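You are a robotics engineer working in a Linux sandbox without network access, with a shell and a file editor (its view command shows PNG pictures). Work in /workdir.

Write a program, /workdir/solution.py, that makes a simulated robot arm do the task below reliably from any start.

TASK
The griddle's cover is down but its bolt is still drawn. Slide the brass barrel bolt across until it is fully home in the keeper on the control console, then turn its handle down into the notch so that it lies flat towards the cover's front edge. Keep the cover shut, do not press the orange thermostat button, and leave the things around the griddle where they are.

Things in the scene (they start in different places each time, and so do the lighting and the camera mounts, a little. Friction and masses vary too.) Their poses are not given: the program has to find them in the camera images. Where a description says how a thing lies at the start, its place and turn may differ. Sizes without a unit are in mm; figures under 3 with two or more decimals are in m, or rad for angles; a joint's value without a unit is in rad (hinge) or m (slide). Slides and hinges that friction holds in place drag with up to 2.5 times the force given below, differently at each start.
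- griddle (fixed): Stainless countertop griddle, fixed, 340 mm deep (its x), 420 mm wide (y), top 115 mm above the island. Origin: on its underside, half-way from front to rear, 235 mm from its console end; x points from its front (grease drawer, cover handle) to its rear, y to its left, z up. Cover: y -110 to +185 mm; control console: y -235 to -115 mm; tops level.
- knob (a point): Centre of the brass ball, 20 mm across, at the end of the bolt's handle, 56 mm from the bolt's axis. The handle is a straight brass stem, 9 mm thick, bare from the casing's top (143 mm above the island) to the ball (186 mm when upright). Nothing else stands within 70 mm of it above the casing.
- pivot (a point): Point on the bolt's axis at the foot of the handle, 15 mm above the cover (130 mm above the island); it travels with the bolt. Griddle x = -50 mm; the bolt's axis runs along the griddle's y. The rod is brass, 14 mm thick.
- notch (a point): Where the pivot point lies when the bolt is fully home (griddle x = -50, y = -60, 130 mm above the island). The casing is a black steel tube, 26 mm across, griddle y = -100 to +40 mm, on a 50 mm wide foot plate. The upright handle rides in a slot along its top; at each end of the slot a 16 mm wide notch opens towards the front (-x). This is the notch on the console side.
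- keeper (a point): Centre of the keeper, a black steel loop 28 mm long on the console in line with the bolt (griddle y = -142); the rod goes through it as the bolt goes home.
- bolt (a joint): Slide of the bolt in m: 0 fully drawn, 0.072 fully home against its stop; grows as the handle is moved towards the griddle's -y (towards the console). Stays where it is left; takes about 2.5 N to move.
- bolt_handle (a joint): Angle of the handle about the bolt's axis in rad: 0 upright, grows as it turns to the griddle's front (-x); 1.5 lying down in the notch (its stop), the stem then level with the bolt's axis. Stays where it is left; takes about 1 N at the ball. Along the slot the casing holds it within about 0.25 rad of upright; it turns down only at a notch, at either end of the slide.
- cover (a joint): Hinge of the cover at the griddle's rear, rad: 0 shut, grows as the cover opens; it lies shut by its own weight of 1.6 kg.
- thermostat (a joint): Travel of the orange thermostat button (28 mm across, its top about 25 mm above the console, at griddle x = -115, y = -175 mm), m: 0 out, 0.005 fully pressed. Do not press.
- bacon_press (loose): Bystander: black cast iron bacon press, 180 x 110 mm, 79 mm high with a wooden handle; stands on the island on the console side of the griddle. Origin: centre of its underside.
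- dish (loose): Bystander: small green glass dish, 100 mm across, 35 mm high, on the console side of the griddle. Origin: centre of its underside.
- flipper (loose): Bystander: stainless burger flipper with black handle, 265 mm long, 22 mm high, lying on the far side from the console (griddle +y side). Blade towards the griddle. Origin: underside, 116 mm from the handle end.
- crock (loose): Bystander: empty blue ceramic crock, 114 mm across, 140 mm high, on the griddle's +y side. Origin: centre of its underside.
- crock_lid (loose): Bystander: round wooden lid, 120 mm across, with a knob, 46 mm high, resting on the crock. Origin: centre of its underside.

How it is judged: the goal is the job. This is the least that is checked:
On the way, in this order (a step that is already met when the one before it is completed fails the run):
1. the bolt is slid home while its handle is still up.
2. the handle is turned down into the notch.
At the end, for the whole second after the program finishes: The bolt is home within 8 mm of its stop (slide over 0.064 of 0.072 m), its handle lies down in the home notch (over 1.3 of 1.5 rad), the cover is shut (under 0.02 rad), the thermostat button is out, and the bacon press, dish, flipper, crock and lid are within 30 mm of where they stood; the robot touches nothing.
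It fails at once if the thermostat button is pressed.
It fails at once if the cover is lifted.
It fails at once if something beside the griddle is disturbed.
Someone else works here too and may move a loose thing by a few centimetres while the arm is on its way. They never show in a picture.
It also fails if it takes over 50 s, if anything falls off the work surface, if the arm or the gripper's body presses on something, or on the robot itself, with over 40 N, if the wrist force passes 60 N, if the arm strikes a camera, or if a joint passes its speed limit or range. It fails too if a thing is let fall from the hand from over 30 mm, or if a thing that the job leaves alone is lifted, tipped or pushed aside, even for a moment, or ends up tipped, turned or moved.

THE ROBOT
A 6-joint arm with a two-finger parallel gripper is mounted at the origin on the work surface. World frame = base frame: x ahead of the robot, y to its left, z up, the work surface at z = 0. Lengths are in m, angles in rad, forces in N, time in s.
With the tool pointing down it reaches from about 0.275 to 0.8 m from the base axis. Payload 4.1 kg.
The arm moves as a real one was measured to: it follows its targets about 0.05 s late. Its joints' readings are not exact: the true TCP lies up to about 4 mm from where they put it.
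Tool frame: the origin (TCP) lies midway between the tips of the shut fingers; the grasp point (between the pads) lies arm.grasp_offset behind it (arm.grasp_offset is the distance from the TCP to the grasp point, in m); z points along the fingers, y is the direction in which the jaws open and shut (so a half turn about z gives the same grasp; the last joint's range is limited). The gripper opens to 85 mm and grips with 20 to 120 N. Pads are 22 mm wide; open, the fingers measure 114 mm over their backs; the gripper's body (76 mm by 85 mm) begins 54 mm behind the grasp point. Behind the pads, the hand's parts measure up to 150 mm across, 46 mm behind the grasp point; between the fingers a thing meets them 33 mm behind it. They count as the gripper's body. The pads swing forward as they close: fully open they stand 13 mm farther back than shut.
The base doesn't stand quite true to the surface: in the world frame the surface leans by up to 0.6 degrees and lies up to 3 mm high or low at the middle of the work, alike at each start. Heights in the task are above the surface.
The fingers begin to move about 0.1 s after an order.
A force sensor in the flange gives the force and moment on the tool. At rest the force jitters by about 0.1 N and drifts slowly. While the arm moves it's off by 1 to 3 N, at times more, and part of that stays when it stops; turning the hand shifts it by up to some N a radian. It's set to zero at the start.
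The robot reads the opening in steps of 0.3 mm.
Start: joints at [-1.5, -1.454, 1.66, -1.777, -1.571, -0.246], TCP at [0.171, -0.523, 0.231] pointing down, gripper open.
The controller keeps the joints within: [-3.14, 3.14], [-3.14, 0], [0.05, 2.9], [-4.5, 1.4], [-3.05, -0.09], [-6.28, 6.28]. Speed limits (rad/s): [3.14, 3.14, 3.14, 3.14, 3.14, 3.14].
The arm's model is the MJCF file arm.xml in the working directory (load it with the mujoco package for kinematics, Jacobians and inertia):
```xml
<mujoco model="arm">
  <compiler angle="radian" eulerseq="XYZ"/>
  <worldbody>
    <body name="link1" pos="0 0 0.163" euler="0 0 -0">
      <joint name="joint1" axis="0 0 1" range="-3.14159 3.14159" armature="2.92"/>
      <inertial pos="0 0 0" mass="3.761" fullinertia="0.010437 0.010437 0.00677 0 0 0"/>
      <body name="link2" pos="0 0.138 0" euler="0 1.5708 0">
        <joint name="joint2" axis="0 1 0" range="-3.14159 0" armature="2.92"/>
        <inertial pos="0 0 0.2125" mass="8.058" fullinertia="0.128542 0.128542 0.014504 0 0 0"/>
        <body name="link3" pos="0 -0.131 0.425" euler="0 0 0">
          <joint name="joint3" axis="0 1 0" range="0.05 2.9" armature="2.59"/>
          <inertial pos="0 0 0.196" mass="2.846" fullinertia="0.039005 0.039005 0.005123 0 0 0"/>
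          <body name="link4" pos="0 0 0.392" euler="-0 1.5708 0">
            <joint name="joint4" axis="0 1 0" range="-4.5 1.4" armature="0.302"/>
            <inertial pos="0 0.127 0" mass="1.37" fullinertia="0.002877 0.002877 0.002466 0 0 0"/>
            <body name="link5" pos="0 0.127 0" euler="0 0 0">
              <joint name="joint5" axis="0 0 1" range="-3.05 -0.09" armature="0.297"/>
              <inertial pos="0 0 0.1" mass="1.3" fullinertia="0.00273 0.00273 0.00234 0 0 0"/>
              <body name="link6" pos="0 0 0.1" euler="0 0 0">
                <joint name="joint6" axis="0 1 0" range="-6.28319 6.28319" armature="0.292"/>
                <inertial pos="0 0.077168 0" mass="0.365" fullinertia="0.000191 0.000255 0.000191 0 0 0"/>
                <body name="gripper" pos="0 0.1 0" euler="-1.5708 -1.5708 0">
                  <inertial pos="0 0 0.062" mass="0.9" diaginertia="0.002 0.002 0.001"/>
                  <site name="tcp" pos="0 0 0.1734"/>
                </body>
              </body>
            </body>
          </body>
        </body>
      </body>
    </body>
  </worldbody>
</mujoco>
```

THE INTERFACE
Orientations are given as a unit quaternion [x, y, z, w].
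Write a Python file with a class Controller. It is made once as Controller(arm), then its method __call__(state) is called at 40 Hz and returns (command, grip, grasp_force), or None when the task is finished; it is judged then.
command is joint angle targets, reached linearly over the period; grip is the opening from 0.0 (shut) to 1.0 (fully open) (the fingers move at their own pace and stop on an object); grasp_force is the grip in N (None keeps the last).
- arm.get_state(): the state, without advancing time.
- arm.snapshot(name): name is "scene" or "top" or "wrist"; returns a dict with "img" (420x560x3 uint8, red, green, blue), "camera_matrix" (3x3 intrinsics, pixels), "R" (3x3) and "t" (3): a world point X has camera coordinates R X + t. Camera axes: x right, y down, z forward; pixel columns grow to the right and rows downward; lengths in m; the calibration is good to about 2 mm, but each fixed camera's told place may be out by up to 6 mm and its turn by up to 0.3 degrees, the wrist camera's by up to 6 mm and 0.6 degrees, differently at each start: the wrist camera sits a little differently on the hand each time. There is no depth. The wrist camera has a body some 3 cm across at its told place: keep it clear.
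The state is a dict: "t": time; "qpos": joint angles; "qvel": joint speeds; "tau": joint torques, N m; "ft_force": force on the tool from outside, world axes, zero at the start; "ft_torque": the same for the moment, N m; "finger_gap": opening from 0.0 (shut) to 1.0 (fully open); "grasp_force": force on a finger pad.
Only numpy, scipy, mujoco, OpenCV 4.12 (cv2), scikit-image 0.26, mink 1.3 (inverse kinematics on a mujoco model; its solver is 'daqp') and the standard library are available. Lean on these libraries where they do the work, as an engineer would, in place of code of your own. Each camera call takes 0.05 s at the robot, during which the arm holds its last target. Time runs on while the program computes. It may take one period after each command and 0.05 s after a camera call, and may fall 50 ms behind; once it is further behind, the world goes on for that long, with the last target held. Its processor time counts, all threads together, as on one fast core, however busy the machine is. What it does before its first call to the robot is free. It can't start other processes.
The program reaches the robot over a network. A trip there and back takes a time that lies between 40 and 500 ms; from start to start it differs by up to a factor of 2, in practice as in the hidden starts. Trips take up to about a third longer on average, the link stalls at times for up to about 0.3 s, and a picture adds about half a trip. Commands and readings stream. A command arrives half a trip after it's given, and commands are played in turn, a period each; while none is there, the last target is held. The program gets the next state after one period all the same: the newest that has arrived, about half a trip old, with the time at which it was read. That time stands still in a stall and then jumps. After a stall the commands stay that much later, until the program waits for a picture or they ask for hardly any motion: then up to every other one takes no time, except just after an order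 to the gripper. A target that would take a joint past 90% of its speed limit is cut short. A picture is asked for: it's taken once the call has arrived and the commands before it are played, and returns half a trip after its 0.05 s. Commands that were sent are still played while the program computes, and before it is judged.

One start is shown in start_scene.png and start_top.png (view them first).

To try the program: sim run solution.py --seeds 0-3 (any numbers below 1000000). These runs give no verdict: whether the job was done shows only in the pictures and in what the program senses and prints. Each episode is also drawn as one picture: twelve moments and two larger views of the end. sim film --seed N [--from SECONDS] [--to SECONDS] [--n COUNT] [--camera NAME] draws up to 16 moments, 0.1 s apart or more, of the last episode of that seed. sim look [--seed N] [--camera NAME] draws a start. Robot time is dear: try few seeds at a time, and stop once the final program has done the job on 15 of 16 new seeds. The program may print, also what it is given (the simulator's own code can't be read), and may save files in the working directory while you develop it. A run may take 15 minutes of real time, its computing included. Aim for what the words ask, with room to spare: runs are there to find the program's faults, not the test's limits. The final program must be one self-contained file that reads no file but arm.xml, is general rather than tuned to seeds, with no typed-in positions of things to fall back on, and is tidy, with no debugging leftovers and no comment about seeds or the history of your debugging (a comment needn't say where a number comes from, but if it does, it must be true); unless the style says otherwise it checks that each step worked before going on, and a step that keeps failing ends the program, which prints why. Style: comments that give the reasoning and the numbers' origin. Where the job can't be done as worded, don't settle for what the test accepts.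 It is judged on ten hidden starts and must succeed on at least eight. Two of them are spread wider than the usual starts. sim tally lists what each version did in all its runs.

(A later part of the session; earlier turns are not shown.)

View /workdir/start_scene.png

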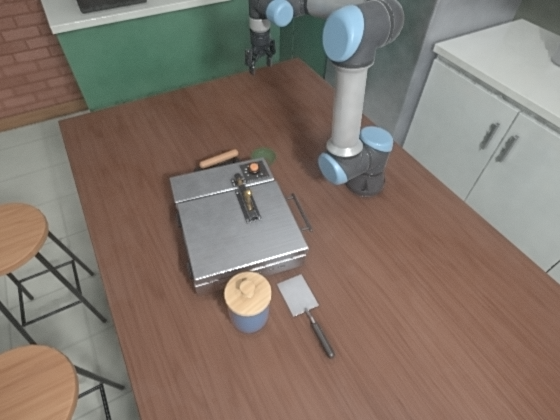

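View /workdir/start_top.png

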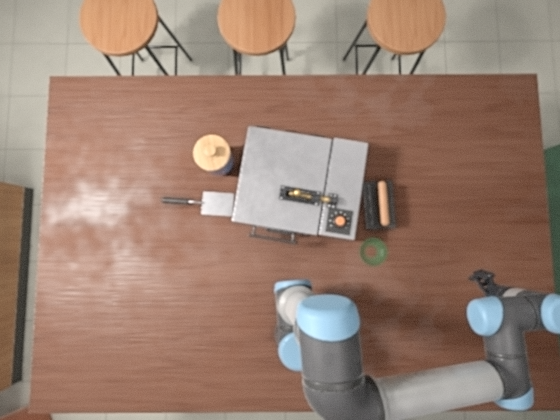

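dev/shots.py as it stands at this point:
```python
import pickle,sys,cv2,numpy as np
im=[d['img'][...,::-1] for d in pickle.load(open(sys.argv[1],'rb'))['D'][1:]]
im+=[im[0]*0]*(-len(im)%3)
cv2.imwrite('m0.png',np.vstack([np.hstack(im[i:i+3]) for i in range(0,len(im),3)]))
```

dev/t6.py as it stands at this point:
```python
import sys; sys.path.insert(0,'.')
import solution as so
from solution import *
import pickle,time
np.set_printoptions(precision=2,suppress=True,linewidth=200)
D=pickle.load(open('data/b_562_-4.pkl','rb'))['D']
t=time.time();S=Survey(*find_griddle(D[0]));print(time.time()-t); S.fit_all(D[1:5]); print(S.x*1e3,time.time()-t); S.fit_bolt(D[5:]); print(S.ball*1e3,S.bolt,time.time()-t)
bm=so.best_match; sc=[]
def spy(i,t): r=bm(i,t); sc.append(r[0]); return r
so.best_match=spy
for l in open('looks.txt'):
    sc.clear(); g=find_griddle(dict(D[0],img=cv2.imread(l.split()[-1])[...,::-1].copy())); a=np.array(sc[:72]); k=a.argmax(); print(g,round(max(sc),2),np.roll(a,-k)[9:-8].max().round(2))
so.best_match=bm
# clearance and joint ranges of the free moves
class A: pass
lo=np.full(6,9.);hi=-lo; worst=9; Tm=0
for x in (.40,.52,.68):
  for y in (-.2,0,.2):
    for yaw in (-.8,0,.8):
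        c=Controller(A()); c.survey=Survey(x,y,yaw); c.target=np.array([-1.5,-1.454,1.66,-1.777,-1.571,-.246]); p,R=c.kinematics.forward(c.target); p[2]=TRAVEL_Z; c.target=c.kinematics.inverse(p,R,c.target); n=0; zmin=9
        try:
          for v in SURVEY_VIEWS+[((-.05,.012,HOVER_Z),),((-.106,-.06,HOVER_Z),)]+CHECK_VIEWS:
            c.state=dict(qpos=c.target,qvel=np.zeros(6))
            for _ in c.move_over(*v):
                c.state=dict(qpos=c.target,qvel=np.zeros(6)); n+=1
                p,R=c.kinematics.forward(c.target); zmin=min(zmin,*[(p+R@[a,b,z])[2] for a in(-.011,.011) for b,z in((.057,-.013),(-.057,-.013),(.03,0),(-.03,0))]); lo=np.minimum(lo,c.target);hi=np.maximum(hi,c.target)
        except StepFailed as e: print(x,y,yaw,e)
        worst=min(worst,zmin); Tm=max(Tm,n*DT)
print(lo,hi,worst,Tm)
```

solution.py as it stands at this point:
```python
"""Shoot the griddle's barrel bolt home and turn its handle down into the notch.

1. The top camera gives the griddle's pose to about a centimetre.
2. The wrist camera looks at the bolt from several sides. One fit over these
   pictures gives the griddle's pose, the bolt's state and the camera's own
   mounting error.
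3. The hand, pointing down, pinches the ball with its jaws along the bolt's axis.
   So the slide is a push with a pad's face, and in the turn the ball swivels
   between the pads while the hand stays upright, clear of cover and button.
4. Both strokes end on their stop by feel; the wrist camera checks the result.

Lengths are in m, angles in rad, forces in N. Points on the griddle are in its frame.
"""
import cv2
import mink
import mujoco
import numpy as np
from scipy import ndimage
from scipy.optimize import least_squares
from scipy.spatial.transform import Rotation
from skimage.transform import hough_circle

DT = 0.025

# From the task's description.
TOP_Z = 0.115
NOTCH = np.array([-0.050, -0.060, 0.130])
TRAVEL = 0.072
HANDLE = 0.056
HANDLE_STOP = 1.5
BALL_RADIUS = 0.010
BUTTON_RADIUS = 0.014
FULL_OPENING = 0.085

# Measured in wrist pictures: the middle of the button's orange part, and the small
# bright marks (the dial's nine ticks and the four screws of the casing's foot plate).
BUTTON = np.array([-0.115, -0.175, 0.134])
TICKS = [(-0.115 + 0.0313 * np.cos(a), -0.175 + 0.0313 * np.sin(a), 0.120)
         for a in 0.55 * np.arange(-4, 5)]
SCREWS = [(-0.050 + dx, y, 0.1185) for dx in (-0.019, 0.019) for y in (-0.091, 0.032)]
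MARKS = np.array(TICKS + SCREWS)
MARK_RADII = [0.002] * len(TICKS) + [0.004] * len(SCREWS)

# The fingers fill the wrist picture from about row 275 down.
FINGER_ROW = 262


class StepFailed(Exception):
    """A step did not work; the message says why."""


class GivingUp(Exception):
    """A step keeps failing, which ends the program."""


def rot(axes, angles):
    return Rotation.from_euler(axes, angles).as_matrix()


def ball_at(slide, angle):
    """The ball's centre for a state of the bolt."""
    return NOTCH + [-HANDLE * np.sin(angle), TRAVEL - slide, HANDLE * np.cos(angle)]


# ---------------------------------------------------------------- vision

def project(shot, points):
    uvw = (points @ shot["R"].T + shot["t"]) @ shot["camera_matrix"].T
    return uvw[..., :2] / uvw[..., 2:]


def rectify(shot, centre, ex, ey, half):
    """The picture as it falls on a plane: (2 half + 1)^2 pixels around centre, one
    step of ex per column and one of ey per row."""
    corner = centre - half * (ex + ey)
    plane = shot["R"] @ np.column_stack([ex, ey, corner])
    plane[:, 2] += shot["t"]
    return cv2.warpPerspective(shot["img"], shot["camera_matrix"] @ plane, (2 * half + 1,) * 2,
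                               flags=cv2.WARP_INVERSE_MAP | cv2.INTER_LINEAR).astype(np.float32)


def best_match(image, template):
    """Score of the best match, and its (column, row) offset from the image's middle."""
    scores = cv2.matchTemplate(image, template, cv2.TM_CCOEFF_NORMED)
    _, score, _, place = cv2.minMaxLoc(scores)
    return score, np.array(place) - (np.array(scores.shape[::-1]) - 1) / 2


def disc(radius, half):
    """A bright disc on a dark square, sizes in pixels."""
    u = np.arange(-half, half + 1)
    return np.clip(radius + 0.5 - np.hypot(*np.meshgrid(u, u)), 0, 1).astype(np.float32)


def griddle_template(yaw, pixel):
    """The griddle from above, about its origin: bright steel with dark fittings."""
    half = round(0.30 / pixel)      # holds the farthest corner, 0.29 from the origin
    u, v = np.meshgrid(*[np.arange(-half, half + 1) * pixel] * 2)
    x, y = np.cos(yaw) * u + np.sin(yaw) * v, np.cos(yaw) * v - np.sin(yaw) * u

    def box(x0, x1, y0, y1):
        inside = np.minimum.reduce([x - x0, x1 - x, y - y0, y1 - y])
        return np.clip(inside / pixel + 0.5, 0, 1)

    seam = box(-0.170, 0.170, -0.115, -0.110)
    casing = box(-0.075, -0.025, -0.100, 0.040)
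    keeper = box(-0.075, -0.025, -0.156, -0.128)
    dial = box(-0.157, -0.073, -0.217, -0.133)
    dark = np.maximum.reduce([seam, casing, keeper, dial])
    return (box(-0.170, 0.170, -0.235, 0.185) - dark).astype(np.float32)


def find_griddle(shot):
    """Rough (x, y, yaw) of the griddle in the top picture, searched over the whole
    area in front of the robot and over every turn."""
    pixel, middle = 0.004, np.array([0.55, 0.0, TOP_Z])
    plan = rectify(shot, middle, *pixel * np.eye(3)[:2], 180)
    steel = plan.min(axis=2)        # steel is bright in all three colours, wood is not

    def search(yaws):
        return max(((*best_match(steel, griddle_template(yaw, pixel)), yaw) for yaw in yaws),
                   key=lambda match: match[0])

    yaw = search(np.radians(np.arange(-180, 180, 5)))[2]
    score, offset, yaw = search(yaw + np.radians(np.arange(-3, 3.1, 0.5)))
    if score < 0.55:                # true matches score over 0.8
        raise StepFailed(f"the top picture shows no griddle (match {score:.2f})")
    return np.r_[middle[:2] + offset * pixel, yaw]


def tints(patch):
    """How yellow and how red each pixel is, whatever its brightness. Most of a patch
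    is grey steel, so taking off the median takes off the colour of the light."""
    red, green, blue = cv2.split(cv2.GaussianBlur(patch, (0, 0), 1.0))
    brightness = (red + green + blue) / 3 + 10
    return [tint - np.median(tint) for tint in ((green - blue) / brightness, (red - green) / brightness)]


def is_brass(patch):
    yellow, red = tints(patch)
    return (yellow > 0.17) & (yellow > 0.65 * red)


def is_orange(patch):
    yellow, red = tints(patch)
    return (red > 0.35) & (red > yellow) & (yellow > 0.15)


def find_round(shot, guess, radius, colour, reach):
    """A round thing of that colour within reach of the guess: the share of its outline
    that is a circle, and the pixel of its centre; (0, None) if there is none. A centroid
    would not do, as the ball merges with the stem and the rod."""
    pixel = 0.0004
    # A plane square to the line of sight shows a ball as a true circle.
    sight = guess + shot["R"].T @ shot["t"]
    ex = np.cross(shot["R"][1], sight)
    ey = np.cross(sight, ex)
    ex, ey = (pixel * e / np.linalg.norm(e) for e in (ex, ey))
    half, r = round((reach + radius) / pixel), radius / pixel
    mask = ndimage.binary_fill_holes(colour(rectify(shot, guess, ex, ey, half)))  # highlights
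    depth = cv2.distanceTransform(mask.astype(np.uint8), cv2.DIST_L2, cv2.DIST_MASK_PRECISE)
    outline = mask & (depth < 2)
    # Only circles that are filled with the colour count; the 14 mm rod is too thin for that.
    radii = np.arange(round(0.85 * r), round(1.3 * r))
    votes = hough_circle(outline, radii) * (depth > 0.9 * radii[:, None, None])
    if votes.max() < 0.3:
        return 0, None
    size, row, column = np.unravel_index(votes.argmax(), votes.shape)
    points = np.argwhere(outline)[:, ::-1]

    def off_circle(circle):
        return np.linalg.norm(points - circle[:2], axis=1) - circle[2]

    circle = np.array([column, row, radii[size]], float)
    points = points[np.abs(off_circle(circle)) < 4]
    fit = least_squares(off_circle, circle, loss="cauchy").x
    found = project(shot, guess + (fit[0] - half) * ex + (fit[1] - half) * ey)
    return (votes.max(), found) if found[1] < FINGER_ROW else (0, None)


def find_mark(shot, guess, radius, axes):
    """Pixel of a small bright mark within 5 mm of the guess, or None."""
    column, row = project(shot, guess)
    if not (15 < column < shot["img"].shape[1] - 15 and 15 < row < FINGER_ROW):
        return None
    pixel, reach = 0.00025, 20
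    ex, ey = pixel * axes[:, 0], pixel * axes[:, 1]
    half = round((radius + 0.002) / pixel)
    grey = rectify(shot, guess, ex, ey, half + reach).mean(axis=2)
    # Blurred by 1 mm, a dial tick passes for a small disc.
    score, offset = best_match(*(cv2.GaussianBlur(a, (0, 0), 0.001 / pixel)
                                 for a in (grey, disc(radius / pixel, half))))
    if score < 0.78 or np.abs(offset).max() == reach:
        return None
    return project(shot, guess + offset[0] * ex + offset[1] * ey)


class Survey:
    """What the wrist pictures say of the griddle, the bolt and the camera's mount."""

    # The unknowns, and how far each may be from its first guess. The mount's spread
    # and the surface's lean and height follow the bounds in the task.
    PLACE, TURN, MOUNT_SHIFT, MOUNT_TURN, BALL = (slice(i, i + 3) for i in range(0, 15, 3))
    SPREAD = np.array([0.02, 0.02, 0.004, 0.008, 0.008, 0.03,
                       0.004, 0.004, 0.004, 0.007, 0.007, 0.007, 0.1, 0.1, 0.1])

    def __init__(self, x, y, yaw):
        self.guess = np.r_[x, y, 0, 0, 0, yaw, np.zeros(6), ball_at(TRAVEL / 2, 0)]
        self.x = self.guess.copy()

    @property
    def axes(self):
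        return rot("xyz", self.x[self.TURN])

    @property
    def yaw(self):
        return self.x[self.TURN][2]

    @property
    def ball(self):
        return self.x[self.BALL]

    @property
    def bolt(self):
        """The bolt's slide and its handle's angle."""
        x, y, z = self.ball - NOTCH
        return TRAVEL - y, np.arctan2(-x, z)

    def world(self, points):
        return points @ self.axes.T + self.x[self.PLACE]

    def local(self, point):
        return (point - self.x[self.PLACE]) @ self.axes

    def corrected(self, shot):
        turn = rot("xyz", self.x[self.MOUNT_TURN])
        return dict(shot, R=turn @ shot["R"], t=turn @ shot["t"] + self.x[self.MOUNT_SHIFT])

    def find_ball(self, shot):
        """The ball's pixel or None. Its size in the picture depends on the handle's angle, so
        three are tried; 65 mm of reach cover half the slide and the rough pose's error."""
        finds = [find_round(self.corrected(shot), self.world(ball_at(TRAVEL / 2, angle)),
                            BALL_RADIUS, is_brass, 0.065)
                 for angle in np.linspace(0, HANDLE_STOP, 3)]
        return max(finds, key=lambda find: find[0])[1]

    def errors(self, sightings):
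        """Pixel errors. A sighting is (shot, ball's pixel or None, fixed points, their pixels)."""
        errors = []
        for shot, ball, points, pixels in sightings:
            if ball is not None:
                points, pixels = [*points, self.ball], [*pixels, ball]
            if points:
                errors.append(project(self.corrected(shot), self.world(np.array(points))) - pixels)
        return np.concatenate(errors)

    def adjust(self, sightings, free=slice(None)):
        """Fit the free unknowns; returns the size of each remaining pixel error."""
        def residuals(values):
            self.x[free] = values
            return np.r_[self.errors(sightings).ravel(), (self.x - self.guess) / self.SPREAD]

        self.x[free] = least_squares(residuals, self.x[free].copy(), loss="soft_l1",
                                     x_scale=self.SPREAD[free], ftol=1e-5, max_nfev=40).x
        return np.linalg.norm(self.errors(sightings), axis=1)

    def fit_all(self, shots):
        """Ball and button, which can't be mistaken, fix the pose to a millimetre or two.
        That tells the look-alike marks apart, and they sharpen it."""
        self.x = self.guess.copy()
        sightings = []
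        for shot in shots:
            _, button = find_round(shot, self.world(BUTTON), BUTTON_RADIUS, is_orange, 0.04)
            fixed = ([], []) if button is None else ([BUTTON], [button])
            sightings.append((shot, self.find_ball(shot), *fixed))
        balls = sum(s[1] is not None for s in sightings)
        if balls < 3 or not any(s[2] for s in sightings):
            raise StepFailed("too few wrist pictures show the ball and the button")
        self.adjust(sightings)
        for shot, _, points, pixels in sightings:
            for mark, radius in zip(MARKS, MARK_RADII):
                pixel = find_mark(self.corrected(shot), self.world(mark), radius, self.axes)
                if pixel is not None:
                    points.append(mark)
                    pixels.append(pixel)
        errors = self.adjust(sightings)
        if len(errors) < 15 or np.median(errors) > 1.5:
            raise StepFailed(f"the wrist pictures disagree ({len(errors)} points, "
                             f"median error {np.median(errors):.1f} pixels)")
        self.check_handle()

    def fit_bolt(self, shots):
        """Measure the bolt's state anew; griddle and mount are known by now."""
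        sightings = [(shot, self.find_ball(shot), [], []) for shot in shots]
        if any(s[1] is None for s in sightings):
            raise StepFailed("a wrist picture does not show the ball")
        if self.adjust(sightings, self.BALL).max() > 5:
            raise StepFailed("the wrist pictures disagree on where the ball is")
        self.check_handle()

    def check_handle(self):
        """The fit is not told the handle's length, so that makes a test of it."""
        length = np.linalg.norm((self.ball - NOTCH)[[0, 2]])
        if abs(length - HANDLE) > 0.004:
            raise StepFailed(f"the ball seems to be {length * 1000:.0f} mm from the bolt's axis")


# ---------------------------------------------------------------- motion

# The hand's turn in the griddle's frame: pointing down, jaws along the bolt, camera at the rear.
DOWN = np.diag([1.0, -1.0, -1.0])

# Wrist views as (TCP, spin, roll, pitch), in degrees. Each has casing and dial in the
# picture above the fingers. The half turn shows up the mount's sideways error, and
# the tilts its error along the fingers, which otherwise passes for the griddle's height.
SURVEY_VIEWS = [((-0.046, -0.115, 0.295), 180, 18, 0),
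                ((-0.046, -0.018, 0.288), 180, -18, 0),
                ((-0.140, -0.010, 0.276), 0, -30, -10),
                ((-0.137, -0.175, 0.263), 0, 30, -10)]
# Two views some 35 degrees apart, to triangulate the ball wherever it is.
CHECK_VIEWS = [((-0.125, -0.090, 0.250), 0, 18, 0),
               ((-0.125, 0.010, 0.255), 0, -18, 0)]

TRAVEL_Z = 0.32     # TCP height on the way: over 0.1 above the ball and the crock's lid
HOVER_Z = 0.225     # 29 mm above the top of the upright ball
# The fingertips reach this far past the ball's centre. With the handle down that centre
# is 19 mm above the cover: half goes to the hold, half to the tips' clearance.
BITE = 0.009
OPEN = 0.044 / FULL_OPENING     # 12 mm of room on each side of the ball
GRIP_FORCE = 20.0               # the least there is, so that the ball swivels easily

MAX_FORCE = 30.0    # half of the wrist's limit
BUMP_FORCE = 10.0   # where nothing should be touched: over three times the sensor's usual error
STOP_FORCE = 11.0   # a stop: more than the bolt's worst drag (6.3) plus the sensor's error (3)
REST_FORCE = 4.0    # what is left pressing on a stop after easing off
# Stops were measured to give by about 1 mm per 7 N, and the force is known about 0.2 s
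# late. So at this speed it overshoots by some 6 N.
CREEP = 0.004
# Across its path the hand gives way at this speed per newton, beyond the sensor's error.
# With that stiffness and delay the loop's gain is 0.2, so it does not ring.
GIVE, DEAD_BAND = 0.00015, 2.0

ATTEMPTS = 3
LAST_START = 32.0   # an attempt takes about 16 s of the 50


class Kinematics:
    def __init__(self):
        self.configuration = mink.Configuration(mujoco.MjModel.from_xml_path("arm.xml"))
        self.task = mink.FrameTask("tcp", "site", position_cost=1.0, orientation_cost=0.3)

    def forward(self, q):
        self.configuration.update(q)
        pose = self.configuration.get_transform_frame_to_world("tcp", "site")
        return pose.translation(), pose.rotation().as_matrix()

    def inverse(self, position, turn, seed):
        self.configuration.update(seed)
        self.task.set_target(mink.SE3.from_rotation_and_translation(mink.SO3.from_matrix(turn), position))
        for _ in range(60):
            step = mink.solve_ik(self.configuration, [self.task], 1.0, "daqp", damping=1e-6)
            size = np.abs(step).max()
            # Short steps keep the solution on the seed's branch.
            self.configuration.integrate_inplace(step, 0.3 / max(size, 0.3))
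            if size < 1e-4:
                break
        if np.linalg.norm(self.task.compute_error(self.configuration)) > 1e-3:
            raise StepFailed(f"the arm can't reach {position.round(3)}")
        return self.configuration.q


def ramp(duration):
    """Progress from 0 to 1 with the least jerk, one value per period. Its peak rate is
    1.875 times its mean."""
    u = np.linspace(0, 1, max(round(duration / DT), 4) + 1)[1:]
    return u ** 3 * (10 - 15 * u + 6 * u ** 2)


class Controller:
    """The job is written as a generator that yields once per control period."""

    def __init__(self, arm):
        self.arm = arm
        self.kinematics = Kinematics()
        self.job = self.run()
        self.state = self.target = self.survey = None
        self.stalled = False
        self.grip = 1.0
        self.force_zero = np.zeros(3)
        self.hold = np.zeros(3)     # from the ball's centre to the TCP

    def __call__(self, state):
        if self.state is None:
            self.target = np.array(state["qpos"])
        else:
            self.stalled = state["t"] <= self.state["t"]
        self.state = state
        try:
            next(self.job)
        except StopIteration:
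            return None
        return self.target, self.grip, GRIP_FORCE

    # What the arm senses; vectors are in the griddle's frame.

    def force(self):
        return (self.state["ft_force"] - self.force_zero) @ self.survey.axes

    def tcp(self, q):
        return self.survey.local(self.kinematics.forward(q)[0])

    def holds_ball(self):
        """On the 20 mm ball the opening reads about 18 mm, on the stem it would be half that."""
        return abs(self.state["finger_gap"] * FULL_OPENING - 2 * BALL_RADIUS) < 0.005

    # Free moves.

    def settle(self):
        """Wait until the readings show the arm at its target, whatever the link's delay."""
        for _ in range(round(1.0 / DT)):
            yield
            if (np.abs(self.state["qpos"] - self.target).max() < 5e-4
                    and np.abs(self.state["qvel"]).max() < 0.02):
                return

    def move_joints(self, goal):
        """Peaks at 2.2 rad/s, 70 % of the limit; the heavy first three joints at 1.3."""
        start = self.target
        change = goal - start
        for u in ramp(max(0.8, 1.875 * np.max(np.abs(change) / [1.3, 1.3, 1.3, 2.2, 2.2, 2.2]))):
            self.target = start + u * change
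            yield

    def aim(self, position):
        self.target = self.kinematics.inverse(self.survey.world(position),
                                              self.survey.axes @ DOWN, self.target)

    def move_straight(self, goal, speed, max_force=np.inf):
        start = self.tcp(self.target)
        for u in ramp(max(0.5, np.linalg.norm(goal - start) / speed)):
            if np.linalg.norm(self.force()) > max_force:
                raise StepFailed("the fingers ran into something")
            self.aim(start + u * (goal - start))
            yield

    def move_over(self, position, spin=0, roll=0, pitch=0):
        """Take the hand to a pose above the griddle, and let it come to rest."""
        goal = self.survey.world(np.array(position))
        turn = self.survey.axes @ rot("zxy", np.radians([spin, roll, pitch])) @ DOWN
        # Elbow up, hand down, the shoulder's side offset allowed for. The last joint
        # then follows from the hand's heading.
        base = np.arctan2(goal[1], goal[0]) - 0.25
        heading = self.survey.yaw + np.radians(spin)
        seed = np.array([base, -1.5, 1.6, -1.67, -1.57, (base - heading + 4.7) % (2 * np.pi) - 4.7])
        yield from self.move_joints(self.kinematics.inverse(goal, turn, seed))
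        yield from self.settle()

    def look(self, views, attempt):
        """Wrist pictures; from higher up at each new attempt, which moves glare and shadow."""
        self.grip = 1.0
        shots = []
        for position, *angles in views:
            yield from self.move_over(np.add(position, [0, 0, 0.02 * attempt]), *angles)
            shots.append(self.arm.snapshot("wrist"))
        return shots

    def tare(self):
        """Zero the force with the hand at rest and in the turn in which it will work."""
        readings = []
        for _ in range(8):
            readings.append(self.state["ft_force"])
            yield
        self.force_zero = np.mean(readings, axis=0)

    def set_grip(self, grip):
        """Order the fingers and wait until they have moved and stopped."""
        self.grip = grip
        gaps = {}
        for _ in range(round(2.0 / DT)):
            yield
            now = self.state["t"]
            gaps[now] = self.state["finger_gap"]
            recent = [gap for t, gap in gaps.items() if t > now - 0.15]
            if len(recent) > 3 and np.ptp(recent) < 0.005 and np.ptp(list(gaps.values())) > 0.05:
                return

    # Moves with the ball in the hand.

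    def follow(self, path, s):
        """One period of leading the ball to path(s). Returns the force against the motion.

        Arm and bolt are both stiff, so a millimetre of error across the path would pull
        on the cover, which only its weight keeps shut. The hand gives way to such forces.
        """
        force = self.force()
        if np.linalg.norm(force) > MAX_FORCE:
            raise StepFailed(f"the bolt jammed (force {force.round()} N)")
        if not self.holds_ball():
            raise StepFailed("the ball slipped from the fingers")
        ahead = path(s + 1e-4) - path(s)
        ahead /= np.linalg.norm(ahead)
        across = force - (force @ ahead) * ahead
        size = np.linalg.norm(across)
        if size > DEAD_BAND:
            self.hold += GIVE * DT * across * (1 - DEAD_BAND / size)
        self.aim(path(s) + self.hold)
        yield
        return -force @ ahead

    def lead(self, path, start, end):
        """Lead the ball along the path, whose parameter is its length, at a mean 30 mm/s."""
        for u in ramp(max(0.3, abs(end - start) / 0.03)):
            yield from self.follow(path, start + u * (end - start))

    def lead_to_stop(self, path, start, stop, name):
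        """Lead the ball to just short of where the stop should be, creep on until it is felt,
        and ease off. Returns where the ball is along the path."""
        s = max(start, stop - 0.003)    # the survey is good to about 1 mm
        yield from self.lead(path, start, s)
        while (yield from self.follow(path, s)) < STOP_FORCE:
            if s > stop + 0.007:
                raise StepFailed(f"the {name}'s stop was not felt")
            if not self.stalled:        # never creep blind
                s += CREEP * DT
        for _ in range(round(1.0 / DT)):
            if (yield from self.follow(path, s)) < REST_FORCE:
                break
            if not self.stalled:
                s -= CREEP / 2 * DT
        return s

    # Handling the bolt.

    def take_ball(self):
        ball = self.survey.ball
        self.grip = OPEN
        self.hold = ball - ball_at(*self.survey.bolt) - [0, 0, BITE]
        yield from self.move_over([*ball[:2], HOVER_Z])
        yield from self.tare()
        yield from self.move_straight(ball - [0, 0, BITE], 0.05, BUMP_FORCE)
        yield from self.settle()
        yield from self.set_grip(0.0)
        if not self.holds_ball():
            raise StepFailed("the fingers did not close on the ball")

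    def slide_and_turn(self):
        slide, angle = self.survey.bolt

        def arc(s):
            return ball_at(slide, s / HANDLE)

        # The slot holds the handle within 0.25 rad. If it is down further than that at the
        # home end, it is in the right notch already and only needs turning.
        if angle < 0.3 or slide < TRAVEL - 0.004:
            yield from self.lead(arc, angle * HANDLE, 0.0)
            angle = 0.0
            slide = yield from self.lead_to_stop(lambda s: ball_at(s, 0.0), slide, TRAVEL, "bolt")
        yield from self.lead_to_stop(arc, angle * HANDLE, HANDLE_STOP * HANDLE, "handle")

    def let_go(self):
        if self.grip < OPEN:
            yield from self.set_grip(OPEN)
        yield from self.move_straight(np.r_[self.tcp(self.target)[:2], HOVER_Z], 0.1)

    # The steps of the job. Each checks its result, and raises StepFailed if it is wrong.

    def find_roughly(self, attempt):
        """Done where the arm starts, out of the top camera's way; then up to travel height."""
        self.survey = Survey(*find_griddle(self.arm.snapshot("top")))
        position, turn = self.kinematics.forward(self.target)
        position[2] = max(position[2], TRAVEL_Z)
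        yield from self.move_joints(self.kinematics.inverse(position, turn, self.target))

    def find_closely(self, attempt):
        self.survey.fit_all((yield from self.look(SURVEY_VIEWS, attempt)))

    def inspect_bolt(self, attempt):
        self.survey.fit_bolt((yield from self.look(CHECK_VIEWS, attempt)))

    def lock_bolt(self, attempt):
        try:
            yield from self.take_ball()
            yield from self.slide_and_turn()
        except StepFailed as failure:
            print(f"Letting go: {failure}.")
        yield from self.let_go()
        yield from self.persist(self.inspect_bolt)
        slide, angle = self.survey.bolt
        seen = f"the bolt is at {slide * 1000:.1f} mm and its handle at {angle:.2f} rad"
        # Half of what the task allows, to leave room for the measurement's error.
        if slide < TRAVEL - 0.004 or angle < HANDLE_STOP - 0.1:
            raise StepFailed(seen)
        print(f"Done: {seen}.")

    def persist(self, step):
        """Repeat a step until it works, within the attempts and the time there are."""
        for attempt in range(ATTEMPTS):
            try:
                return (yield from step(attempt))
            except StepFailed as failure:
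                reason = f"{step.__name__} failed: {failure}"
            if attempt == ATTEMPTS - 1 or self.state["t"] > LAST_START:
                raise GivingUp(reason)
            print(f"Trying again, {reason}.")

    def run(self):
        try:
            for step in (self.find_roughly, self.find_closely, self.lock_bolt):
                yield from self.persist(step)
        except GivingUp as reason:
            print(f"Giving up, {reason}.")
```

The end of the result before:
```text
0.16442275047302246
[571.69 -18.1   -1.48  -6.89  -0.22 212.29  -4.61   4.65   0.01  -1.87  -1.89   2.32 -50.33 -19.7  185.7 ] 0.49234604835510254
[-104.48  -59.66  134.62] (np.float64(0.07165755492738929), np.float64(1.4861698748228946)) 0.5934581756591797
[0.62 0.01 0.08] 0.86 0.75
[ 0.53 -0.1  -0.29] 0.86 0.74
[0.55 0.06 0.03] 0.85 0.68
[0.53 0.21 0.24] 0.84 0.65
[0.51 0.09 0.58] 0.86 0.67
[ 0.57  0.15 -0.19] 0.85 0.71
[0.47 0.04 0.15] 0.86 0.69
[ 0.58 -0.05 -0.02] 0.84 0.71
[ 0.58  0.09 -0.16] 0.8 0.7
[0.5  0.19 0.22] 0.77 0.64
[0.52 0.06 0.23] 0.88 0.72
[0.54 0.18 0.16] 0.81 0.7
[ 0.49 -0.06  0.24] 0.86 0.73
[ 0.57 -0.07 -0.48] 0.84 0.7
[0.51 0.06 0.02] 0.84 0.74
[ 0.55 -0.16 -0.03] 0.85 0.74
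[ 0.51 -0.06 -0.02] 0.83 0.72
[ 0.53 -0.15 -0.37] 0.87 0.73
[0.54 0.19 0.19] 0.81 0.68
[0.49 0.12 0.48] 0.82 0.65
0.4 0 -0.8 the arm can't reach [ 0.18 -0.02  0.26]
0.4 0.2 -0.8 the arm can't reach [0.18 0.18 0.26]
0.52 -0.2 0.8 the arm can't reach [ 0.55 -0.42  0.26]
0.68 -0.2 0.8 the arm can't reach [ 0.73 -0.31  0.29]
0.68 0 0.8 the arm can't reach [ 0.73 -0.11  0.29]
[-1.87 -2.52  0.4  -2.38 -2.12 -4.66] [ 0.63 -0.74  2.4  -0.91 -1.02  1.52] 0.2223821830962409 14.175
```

```bash
cd /workdir; python3 - <<'E'
s=open('dev/b_ctl.py').read()
a=s.index("# Wrist views as"); b=s.index("TRAVEL_Z =")
s=s[:a]+'''# Every wrist view aims at the same point between casing and dial. SIGHT is where that point
# is to lie in the tool's frame: by the told mount, 0.31 from the camera and in the middle
# of the part of the picture that the fingers leave free.
LOOK_AT = np.array([-0.080, -0.080, 0.135])
SIGHT = np.array([0.034, -0.014, 0.164])
# Views as the hand's (spin, roll, pitch) in degrees. The half turn shows up the mount's sideways
# error, and the tilts its error along the fingers, which otherwise passes for the griddle's height.
SURVEY_VIEWS = [(180, 18, 0), (180, -18, 0), (0, -30, -10), (0, 30, -10)]
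CHECK_VIEWS = [(0, 18, 0), (0, -18, 0)]     # enough to triangulate the ball

'''+s[b:]
a=s.index("    def move_over"); b=s.index("    def tare")
s=s[:a]+'''    def joints_for(self, position, turn):
        """Joint angles for a pose of the hand in the griddle's frame."""
        position, turn = self.survey.world(position), self.survey.axes @ turn
        # Seed: elbow up, hand down, the shoulder's side offset allowed for. The last joint
        # follows from the hand's heading; its wrap lies away from both spins of the views.
        base = np.arctan2(position[1], position[0]) - 0.25
        last = (base - np.arctan2(turn[1, 0], turn[0, 0]) + 4.7) % (2 * np.pi) - 4.7
        return self.kinematics.inverse(position, turn, np.array([base, -1.5, 1.6, -1.67, -1.57, last]))

    def joints_for_view(self, spin, roll, pitch, farther):
        """Tilting outwards can take the wrist out of reach; then less tilt has to do."""
        for share in (1.0, 0.6, 0.3, 0.0):
            turn = rot("zxy", np.radians([spin, share * roll, share * pitch])) @ DOWN
            with suppress(StepFailed):
                return self.joints_for(LOOK_AT - turn @ (SIGHT + [0, 0, farther]), turn)
        raise StepFailed("the griddle is out of reach")

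    def look(self, views, attempt):
        """Wrist pictures; from farther off at each new attempt, which moves glare and shadow."""
        self.grip = 1.0
        shots = []
        for view in views:
            yield from self.move_joints(self.joints_for_view(*view, 0.02 * attempt))
            yield from self.settle()
            shots.append(self.arm.snapshot("wrist"))
        return shots

'''+s[b:]
s=s.replace('''        yield from self.move_over([*ball[:2], HOVER_Z])
''','''        yield from self.move_joints(self.joints_for(np.r_[ball[:2], HOVER_Z], DOWN))
        yield from self.settle()
''')
open('dev/b_ctl.py','w').write(s)
s=open('dev/a_head.py').read()
s=s.replace('import cv2\n','from contextlib import suppress\n\nimport cv2\n')
s=s.replace('''    return (box(-0.170, 0.170, -0.235, 0.185) - dark)''','''    # The fittings count double, as only they tell the front from the rear.
    return (box(-0.170, 0.170, -0.235, 0.185) - 2 * dark)''')
open('dev/a_head.py','w').write(s)
s=open('dev/t6.py').read()
s=s.replace("for v in SURVEY_VIEWS+[((-.05,.012,HOVER_Z),),((-.106,-.06,HOVER_Z),)]+CHECK_VIEWS:","for v in [c.joints_for_view(*v,0) for v in SURVEY_VIEWS]+[c.joints_for(np.array(p),DOWN) for p in((-.05,.012,HOVER_Z),(-.106,-.06,HOVER_Z))]+[c.joints_for_view(*v,0) for v in CHECK_VIEWS]:").replace("c.move_over(*v)","c.move_joints(v)")
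open('dev/t6.py','w').write(s)
E
cat dev/a_head.py dev/b_ctl.py > solution.py; python3 dev/t6.py
```

```text
0.18401408195495605
[571.69 -18.1   -1.48  -6.89  -0.22 212.29  -4.61   4.65   0.01  -1.87  -1.89   2.32 -50.33 -19.7  185.7 ] 0.4644031524658203
[-104.48  -59.66  134.62] (np.float64(0.07165755492738929), np.float64(1.4861698748228946)) 0.5415847301483154
[0.62 0.01 0.08] 0.79 0.55
[ 0.53 -0.1  -0.29] 0.79 0.53
[0.55 0.06 0.03] 0.79 0.46
[0.53 0.21 0.24] 0.78 0.49
[0.51 0.09 0.58] 0.81 0.47
[ 0.57  0.15 -0.19] 0.77 0.53
[0.47 0.04 0.15] 0.79 0.47
[ 0.58 -0.05 -0.02] 0.79 0.51
[ 0.58  0.09 -0.16] 0.75 0.5
[0.5  0.19 0.23] 0.72 0.5
[0.52 0.06 0.23] 0.8 0.52
[0.54 0.18 0.16] 0.74 0.53
[ 0.49 -0.06  0.24] 0.78 0.53
[ 0.57 -0.07 -0.48] 0.77 0.53
[0.51 0.06 0.02] 0.77 0.53
[ 0.55 -0.16 -0.03] 0.76 0.53
[ 0.52 -0.06 -0.02] 0.77 0.51
[ 0.53 -0.15 -0.37] 0.8 0.54
[0.55 0.19 0.18] 0.75 0.49
[0.49 0.12 0.48] 0.76 0.49
[-1.86 -2.75  0.09 -2.46 -2.12 -4.66] [ 0.63 -0.58  2.41 -0.71 -1.02  1.52] 0.22214944871171835 16.150000000000002
```

```bash
cd /workdir; sed -i 's/# true matches score over 0.8/# true matches scored 0.7 to 0.8/' dev/a_head.py; cat dev/a_head.py dev/b_ctl.py > solution.py; cat solution.py dev/c_log.py > dev/p2.py; for s in 14 19 23; do sim run dev/p2.py --seeds $s; done
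cat > dev/sum.py <<'E'
import sys; sys.path.insert(0,'.')
from solution import *
import pickle,glob
np.set_printoptions(precision=1,suppress=True,linewidth=200,floatmode='fixed')
for f in sorted(glob.glob('data/b_*')):
    d=pickle.load(open(f,'rb')); L=[l for l in d['L'] if 'follow' in l[7]]; F=np.array([l[3] for l in L]); P=np.array([l[2] for l in L])
    S=Survey(*find_griddle(d['D'][0])); E=[]; adj=S.adjust
    S.adjust=lambda *a:(E.append((adj(*a),a[0])),E[-1][0])[1]
    S.fit_all(d['D'][1:5]); e,sg=E[-1]
    print(f,'Fmin',F.min(0),'Fmax',F.max(0),'ymin,zmin',P.min(0)[1:]*1e3,'hold',L[-1][6]*1e3,'gap',L[-1][4].__round__(1),'n',len(e),'med %.2f max %.2f'%(np.median(e),e.max()),[(s[1] is not None,len(s[2])) for s in sg],np.array(S.bolt)*1e3)
E
python3 dev/sum.py
```

```text
seed 14: ran (26.62 s, 0.47 s of it while the program computed)
  peaks (forces smoothed over 0.04 s; joint_speed as a share of its limit): {'wrist_N': 15.79, 'joint_speed': 0.69}
  printed:
    Done: the bolt is at 71.9 mm and its handle at 1.50 rad.
    data/b_490_84.pkl fit [ 494.4   75.8   -1.5   -5.8   -0.4  623.8    1.     4.4   -0.5   -1.    -3.     0.9 -105.4  -59.9  133.9]
seed 14 drawn, picture: /workdir/pics/film_7_14.png
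1 run
seed 19: ran (27.41 s, 0.52 s of it while the program computed)
  peaks (forces smoothed over 0.04 s; joint_speed as a share of its limit): {'wrist_N': 17.35, 'joint_speed': 0.69}
  printed:
    Done: the bolt is at 72.3 mm and its handle at 1.50 rad.
    data/b_506_180.pkl fit [ 505.8  172.5   -3.3   -5.5    0.4  253.9   -3.5    4.3   -1.7    4.5   -3.5   23.8 -105.5  -60.3  134. ]
seed 19 drawn, picture: /workdir/pics/film_8_19.png
1 run
seed 23: ran (27.33 s, 0.45 s of it while the program computed)
  peaks (forces smoothed over 0.04 s; joint_speed as a share of its limit): {'wrist_N': 16.07, 'joint_speed': 0.69}
  printed:
    Done: the bolt is at 71.9 mm and its handle at 1.50 rad.
    data/b_554_-76.pkl fit [ 557.6  -75.6   -2.6   -5.6   -1.3 -423.1   -0.5    4.4   -5.9   -5.6    2.4   13.8 -105.4  -59.9  133.8]
seed 23 drawn, picture: /workdir/pics/film_9_23.png
1 run
data/b_490_84.pkl Fmin [-4.5  0.2 -1.6] Fmax [ 3.5 14.8 15.5] ymin,zmin [-60.3 123.6] hold [-0.8  1.1 -8.8] gap 18.1 n 55 med 0.50 max 1.97 [(True, 12), (True, 13), (True, 13), (True, 13)] [ 20.8 -73.2]
data/b_506_180.pkl Fmin [-7.0 -1.3 -1.3] Fmax [ 3.7 14.4 16.3] ymin,zmin [-60.9 123.5] hold [-1.1  1.5 -8.8] gap 18.1 n 57 med 0.74 max 2.44 [(True, 13), (True, 14), (True, 13), (False, 14)] [29.2 -9.7]
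data/b_554_-76.pkl Fmin [-6.7 -2.1 -0.2] Fmax [ 2.5 13.8 15.3] ymin,zmin [-60.7 123.6] hold [-1.2  1.2 -8.6] gap 18.1 n 55 med 0.71 max 3.30 [(True, 13), (True, 13), (True, 12), (True, 13)] [20.5 82.1]
data/b_562_-4.pkl Fmin [-5.3 -0.9 -2.1] Fmax [ 3.5 12.2 13.6] ymin,zmin [-60.2 123.9] hold [-0.6  0.6 -9.0] gap 18.1 n 50 med 0.63 max 1.83 [(True, 12), (True, 12), (True, 10), (True, 12)] [31.7  5.9]
```

```bash
cd /workdir; python3 dev/shots.py data/b_506_180.pkl; cat > dev/t7.py <<'E'
import sys; sys.path.insert(0,'.')
from solution import *
import pickle,glob
rows=[]
for f in sorted(glob.glob('data/b_*')):
    D=pickle.load(open(f,'rb'))['D']; S=Survey(*find_griddle(D[0])); r=[]
    def col(p):
        m=is_brass(p); p=p[...,::-1].copy(); p[m^ndimage.binary_erosion(m)]=(255,0,0); r.append(p); return m
    for d in D[1:]:
        print([round(float(find_round(d,S.world(ball_at(.036,a)),BALL_RADIUS,col if a==0 else is_brass,.065)[0]),2) for a in (0,.75,1.5)],end=' ')
    print(); rows.append(np.hstack(r))
cv2.imwrite('m1.png',cv2.resize(np.vstack(rows).astype(np.uint8),None,fx=.8,fy=.8,interpolation=cv2.INTER_AREA))
E
python3 dev/t7.py
```

View /workdir/m1.png

```text
[0.55, 0.51, 0.31] [0.62, 0.6, 0.0] [0.53, 0.51, 0.35] [0.68, 0.66, 0.52] [0.57, 0.7, 0.69] [0.0, 0.3, 0.6] 
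[0.66, 0.63, 0.34] [0.44, 0.53, 0.0] [0.49, 0.48, 0.32] [0.0, 0.0, 0.0] [0.46, 0.49, 0.51] [0.0, 0.0, 0.51] 
[0.42, 0.51, 0.0] [0.45, 0.47, 0.0] [0.47, 0.42, 0.41] [0.59, 0.63, 0.74] [0.69, 0.76, 0.74] [0.0, 0.44, 0.68] 
[0.53, 0.48, 0.0] [0.52, 0.52, 0.0] [0.49, 0.46, 0.0] [0.63, 0.62, 0.61] [0.5, 0.69, 0.59] [0.0, 0.0, 0.7]
```

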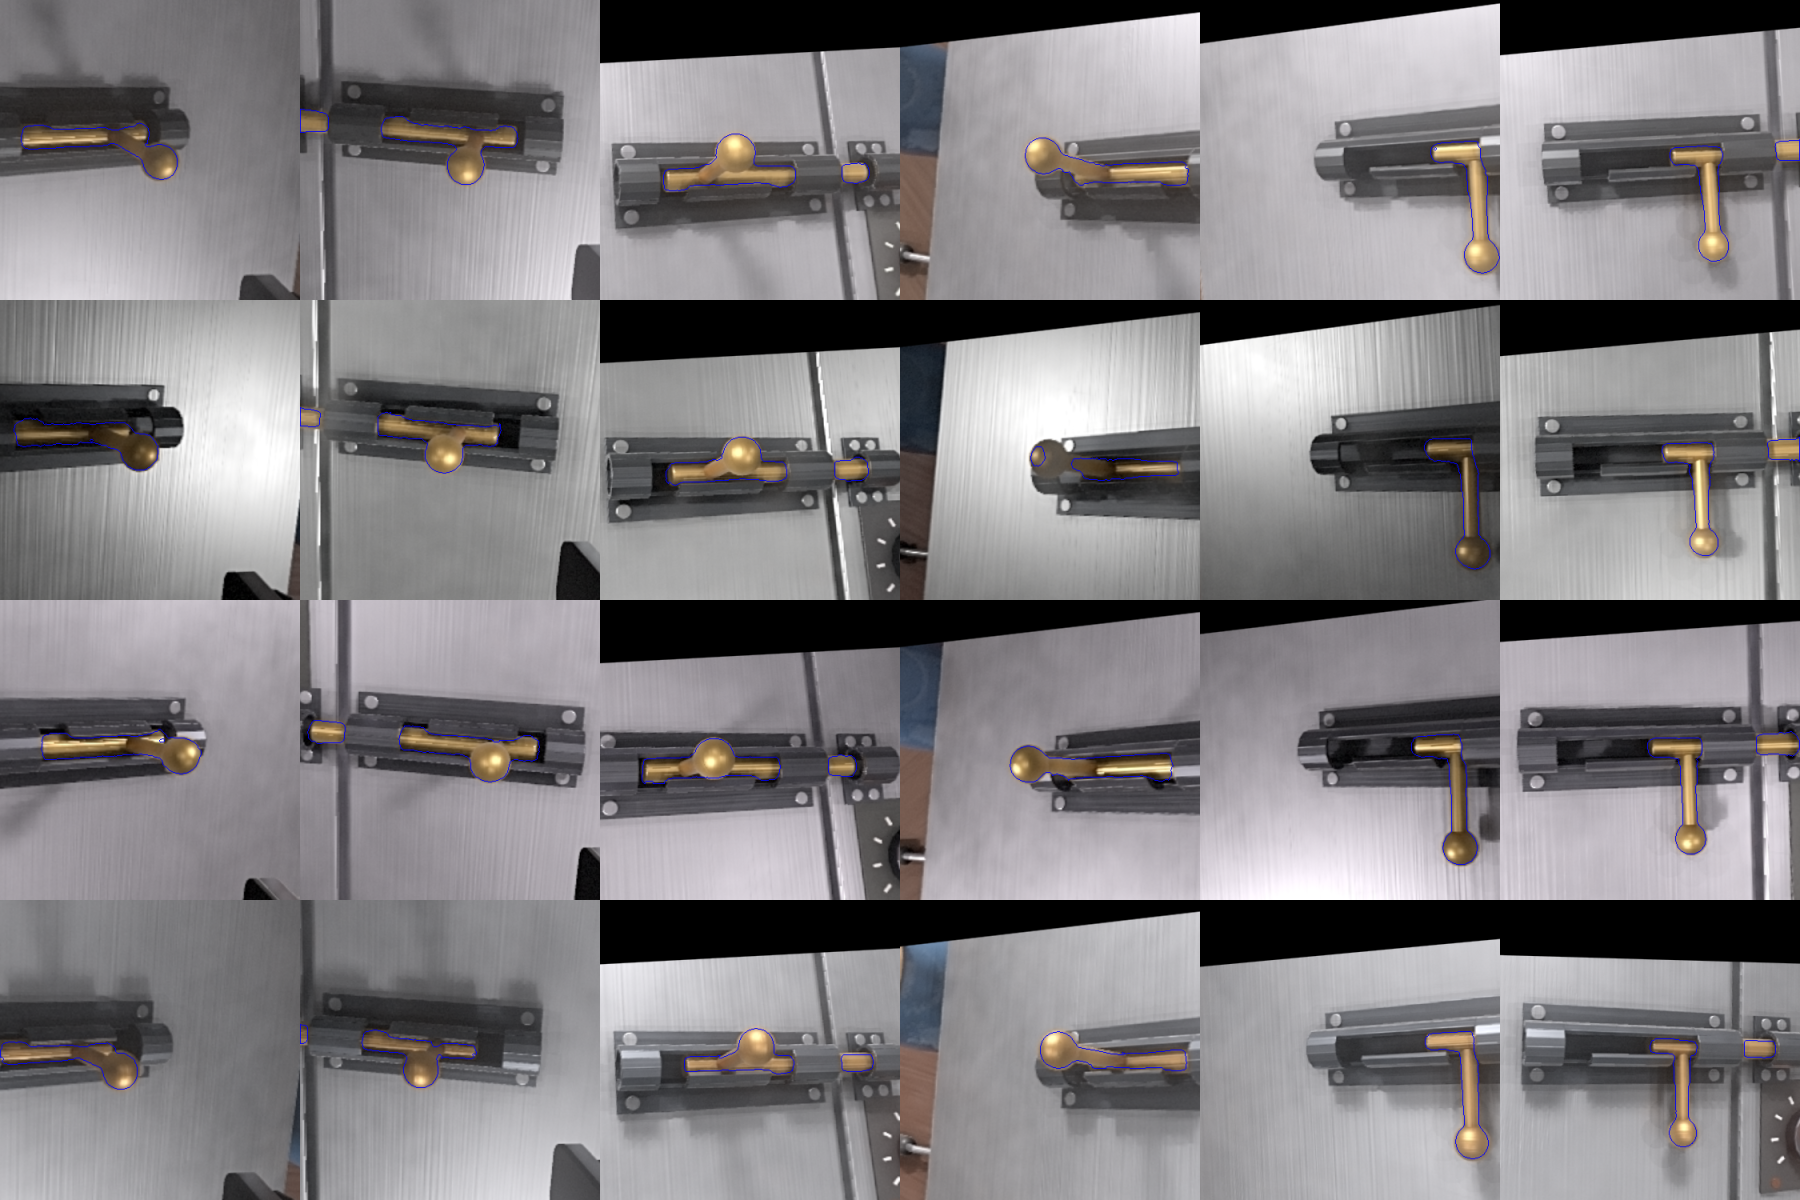

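```bash
cd /workdir; python3 - <<'E'
s=open('dev/a_head.py').read()
s=s.replace('''    return (yellow > 0.17) & (yellow > 0.65 * red)
''','''    return (yellow > 0.17) & (yellow > 0.65 * red)


def is_pale_brass(patch):
    """Brass as it looks through the veil of glare from the cover."""
    yellow, red = tints(patch)
    return (yellow > 0.07) & (yellow > 0.65 * red)
''')
a=s.index("        finds = [find_round"); b=s.index("    def errors")
s=s[:a]+'''        for colour in (is_brass, is_pale_brass):
            finds = [find_round(self.corrected(shot), self.world(ball_at(TRAVEL / 2, angle)),
                                BALL_RADIUS, colour, 0.065)
                     for angle in np.linspace(0, HANDLE_STOP, 3)]
            _, pixel = max(finds, key=lambda find: find[0])
            if pixel is not None:
                break
        return pixel

'''+s[b:]
s=s.replace('''        if any(s[1] is None for s in sightings):
            raise StepFailed("a wrist picture does not show the ball")''','''        if sum(s[1] is not None for s in sightings) < 2:
            raise StepFailed("too few wrist pictures show the ball")''')
s=s.replace("np.median(errors) > 1.5:","np.median(errors) > 2.0:     # sound fits: 50 points, 0.7 pixels")
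open('dev/a_head.py','w').write(s)
s=open('dev/b_ctl.py').read()
s=s.replace("CHECK_VIEWS = [(0, 18, 0), (0, -18, 0)]     # enough to triangulate the ball","# Any two of these triangulate the ball, so one may be lost to glare.\nCHECK_VIEWS = [(0, 18, 0), (0, 0, -20), (0, -18, 0)]")
s=s.replace("LAST_START = 32.0   # an attempt takes about 16 s of the 50","LAST_START = 33.0   # working the bolt takes up to some 13 s, and the look at it 4, of the 50")
open('dev/b_ctl.py','w').write(s)
E
sed -i 's/LAST_START = 33.0 /LAST_START = 31.0 /' dev/b_ctl.py
cat dev/a_head.py dev/b_ctl.py > solution.py; python3 dev/sum.py; python3 dev/t6.py | tail -3
cat solution.py dev/c_log.py > dev/p3.py; cat >> dev/p3.py <<'E'
_f=Controller.follow
def follow(s,path,x):
    if not hasattr(s,'hit') and s.tcp(s.target)[0]<-.085:
        s.hit=1; raise StepFailed('injected fault')
    return (yield from _f(s,path,x))
Controller.follow=follow
E
sim run dev/p3.py --seeds 5
```

```text
data/b_490_84.pkl Fmin [-4.5  0.2 -1.6] Fmax [ 3.5 14.8 15.5] ymin,zmin [-60.3 123.6] hold [-0.8  1.1 -8.8] gap 18.1 n 55 med 0.50 max 1.97 [(True, 12), (True, 13), (True, 13), (True, 13)] [ 20.8 -73.2]
data/b_506_180.pkl Fmin [-7.0 -1.3 -1.3] Fmax [ 3.7 14.4 16.3] ymin,zmin [-60.9 123.5] hold [-1.1  1.5 -8.8] gap 18.1 n 57 med 0.74 max 1.83 [(True, 13), (True, 14), (True, 12), (True, 14)] [29.3 -4.0]
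data/b_554_-76.pkl Fmin [-6.7 -2.1 -0.2] Fmax [ 2.5 13.8 15.3] ymin,zmin [-60.7 123.6] hold [-1.2  1.2 -8.6] gap 18.1 n 55 med 0.71 max 3.30 [(True, 13), (True, 13), (True, 12), (True, 13)] [20.5 82.1]
data/b_562_-4.pkl Fmin [-5.3 -0.9 -2.1] Fmax [ 3.5 12.2 13.6] ymin,zmin [-60.2 123.9] hold [-0.6  0.6 -9.0] gap 18.1 n 50 med 0.63 max 1.83 [(True, 12), (True, 12), (True, 10), (True, 12)] [31.7  5.9]
[0.55 0.19 0.18] 0.75 0.49
[0.49 0.12 0.48] 0.76 0.49
[-1.86 -2.75  0.09 -2.46 -2.12 -4.66] [ 0.75 -0.58  2.41 -0.71 -1.02  1.55] 0.22214944871171835 16.95
seed 5: ran (34.93 s, 0.65 s of it while the program computed)
  peaks (forces smoothed over 0.04 s; joint_speed as a share of its limit): {'wrist_N': 15.54, 'joint_speed': 0.69}
  printed:
    Letting go: injected fault.
    Trying again, lock_bolt failed: the bolt is at 71.7 mm and its handle at 0.63 rad.
    Done: the bolt is at 72.0 mm and its handle at 1.49 rad.
    data/b_586_32.pkl fit [ 590.2   26.8   -3.1   -3.2   -3.9 -386.3    1.2   -1.6   -0.7    1.9   -0.7    6.3 -105.3  -60.   134.4]
seed 5 drawn, picture: /workdir/pics/film_10_5.png
1 run
```

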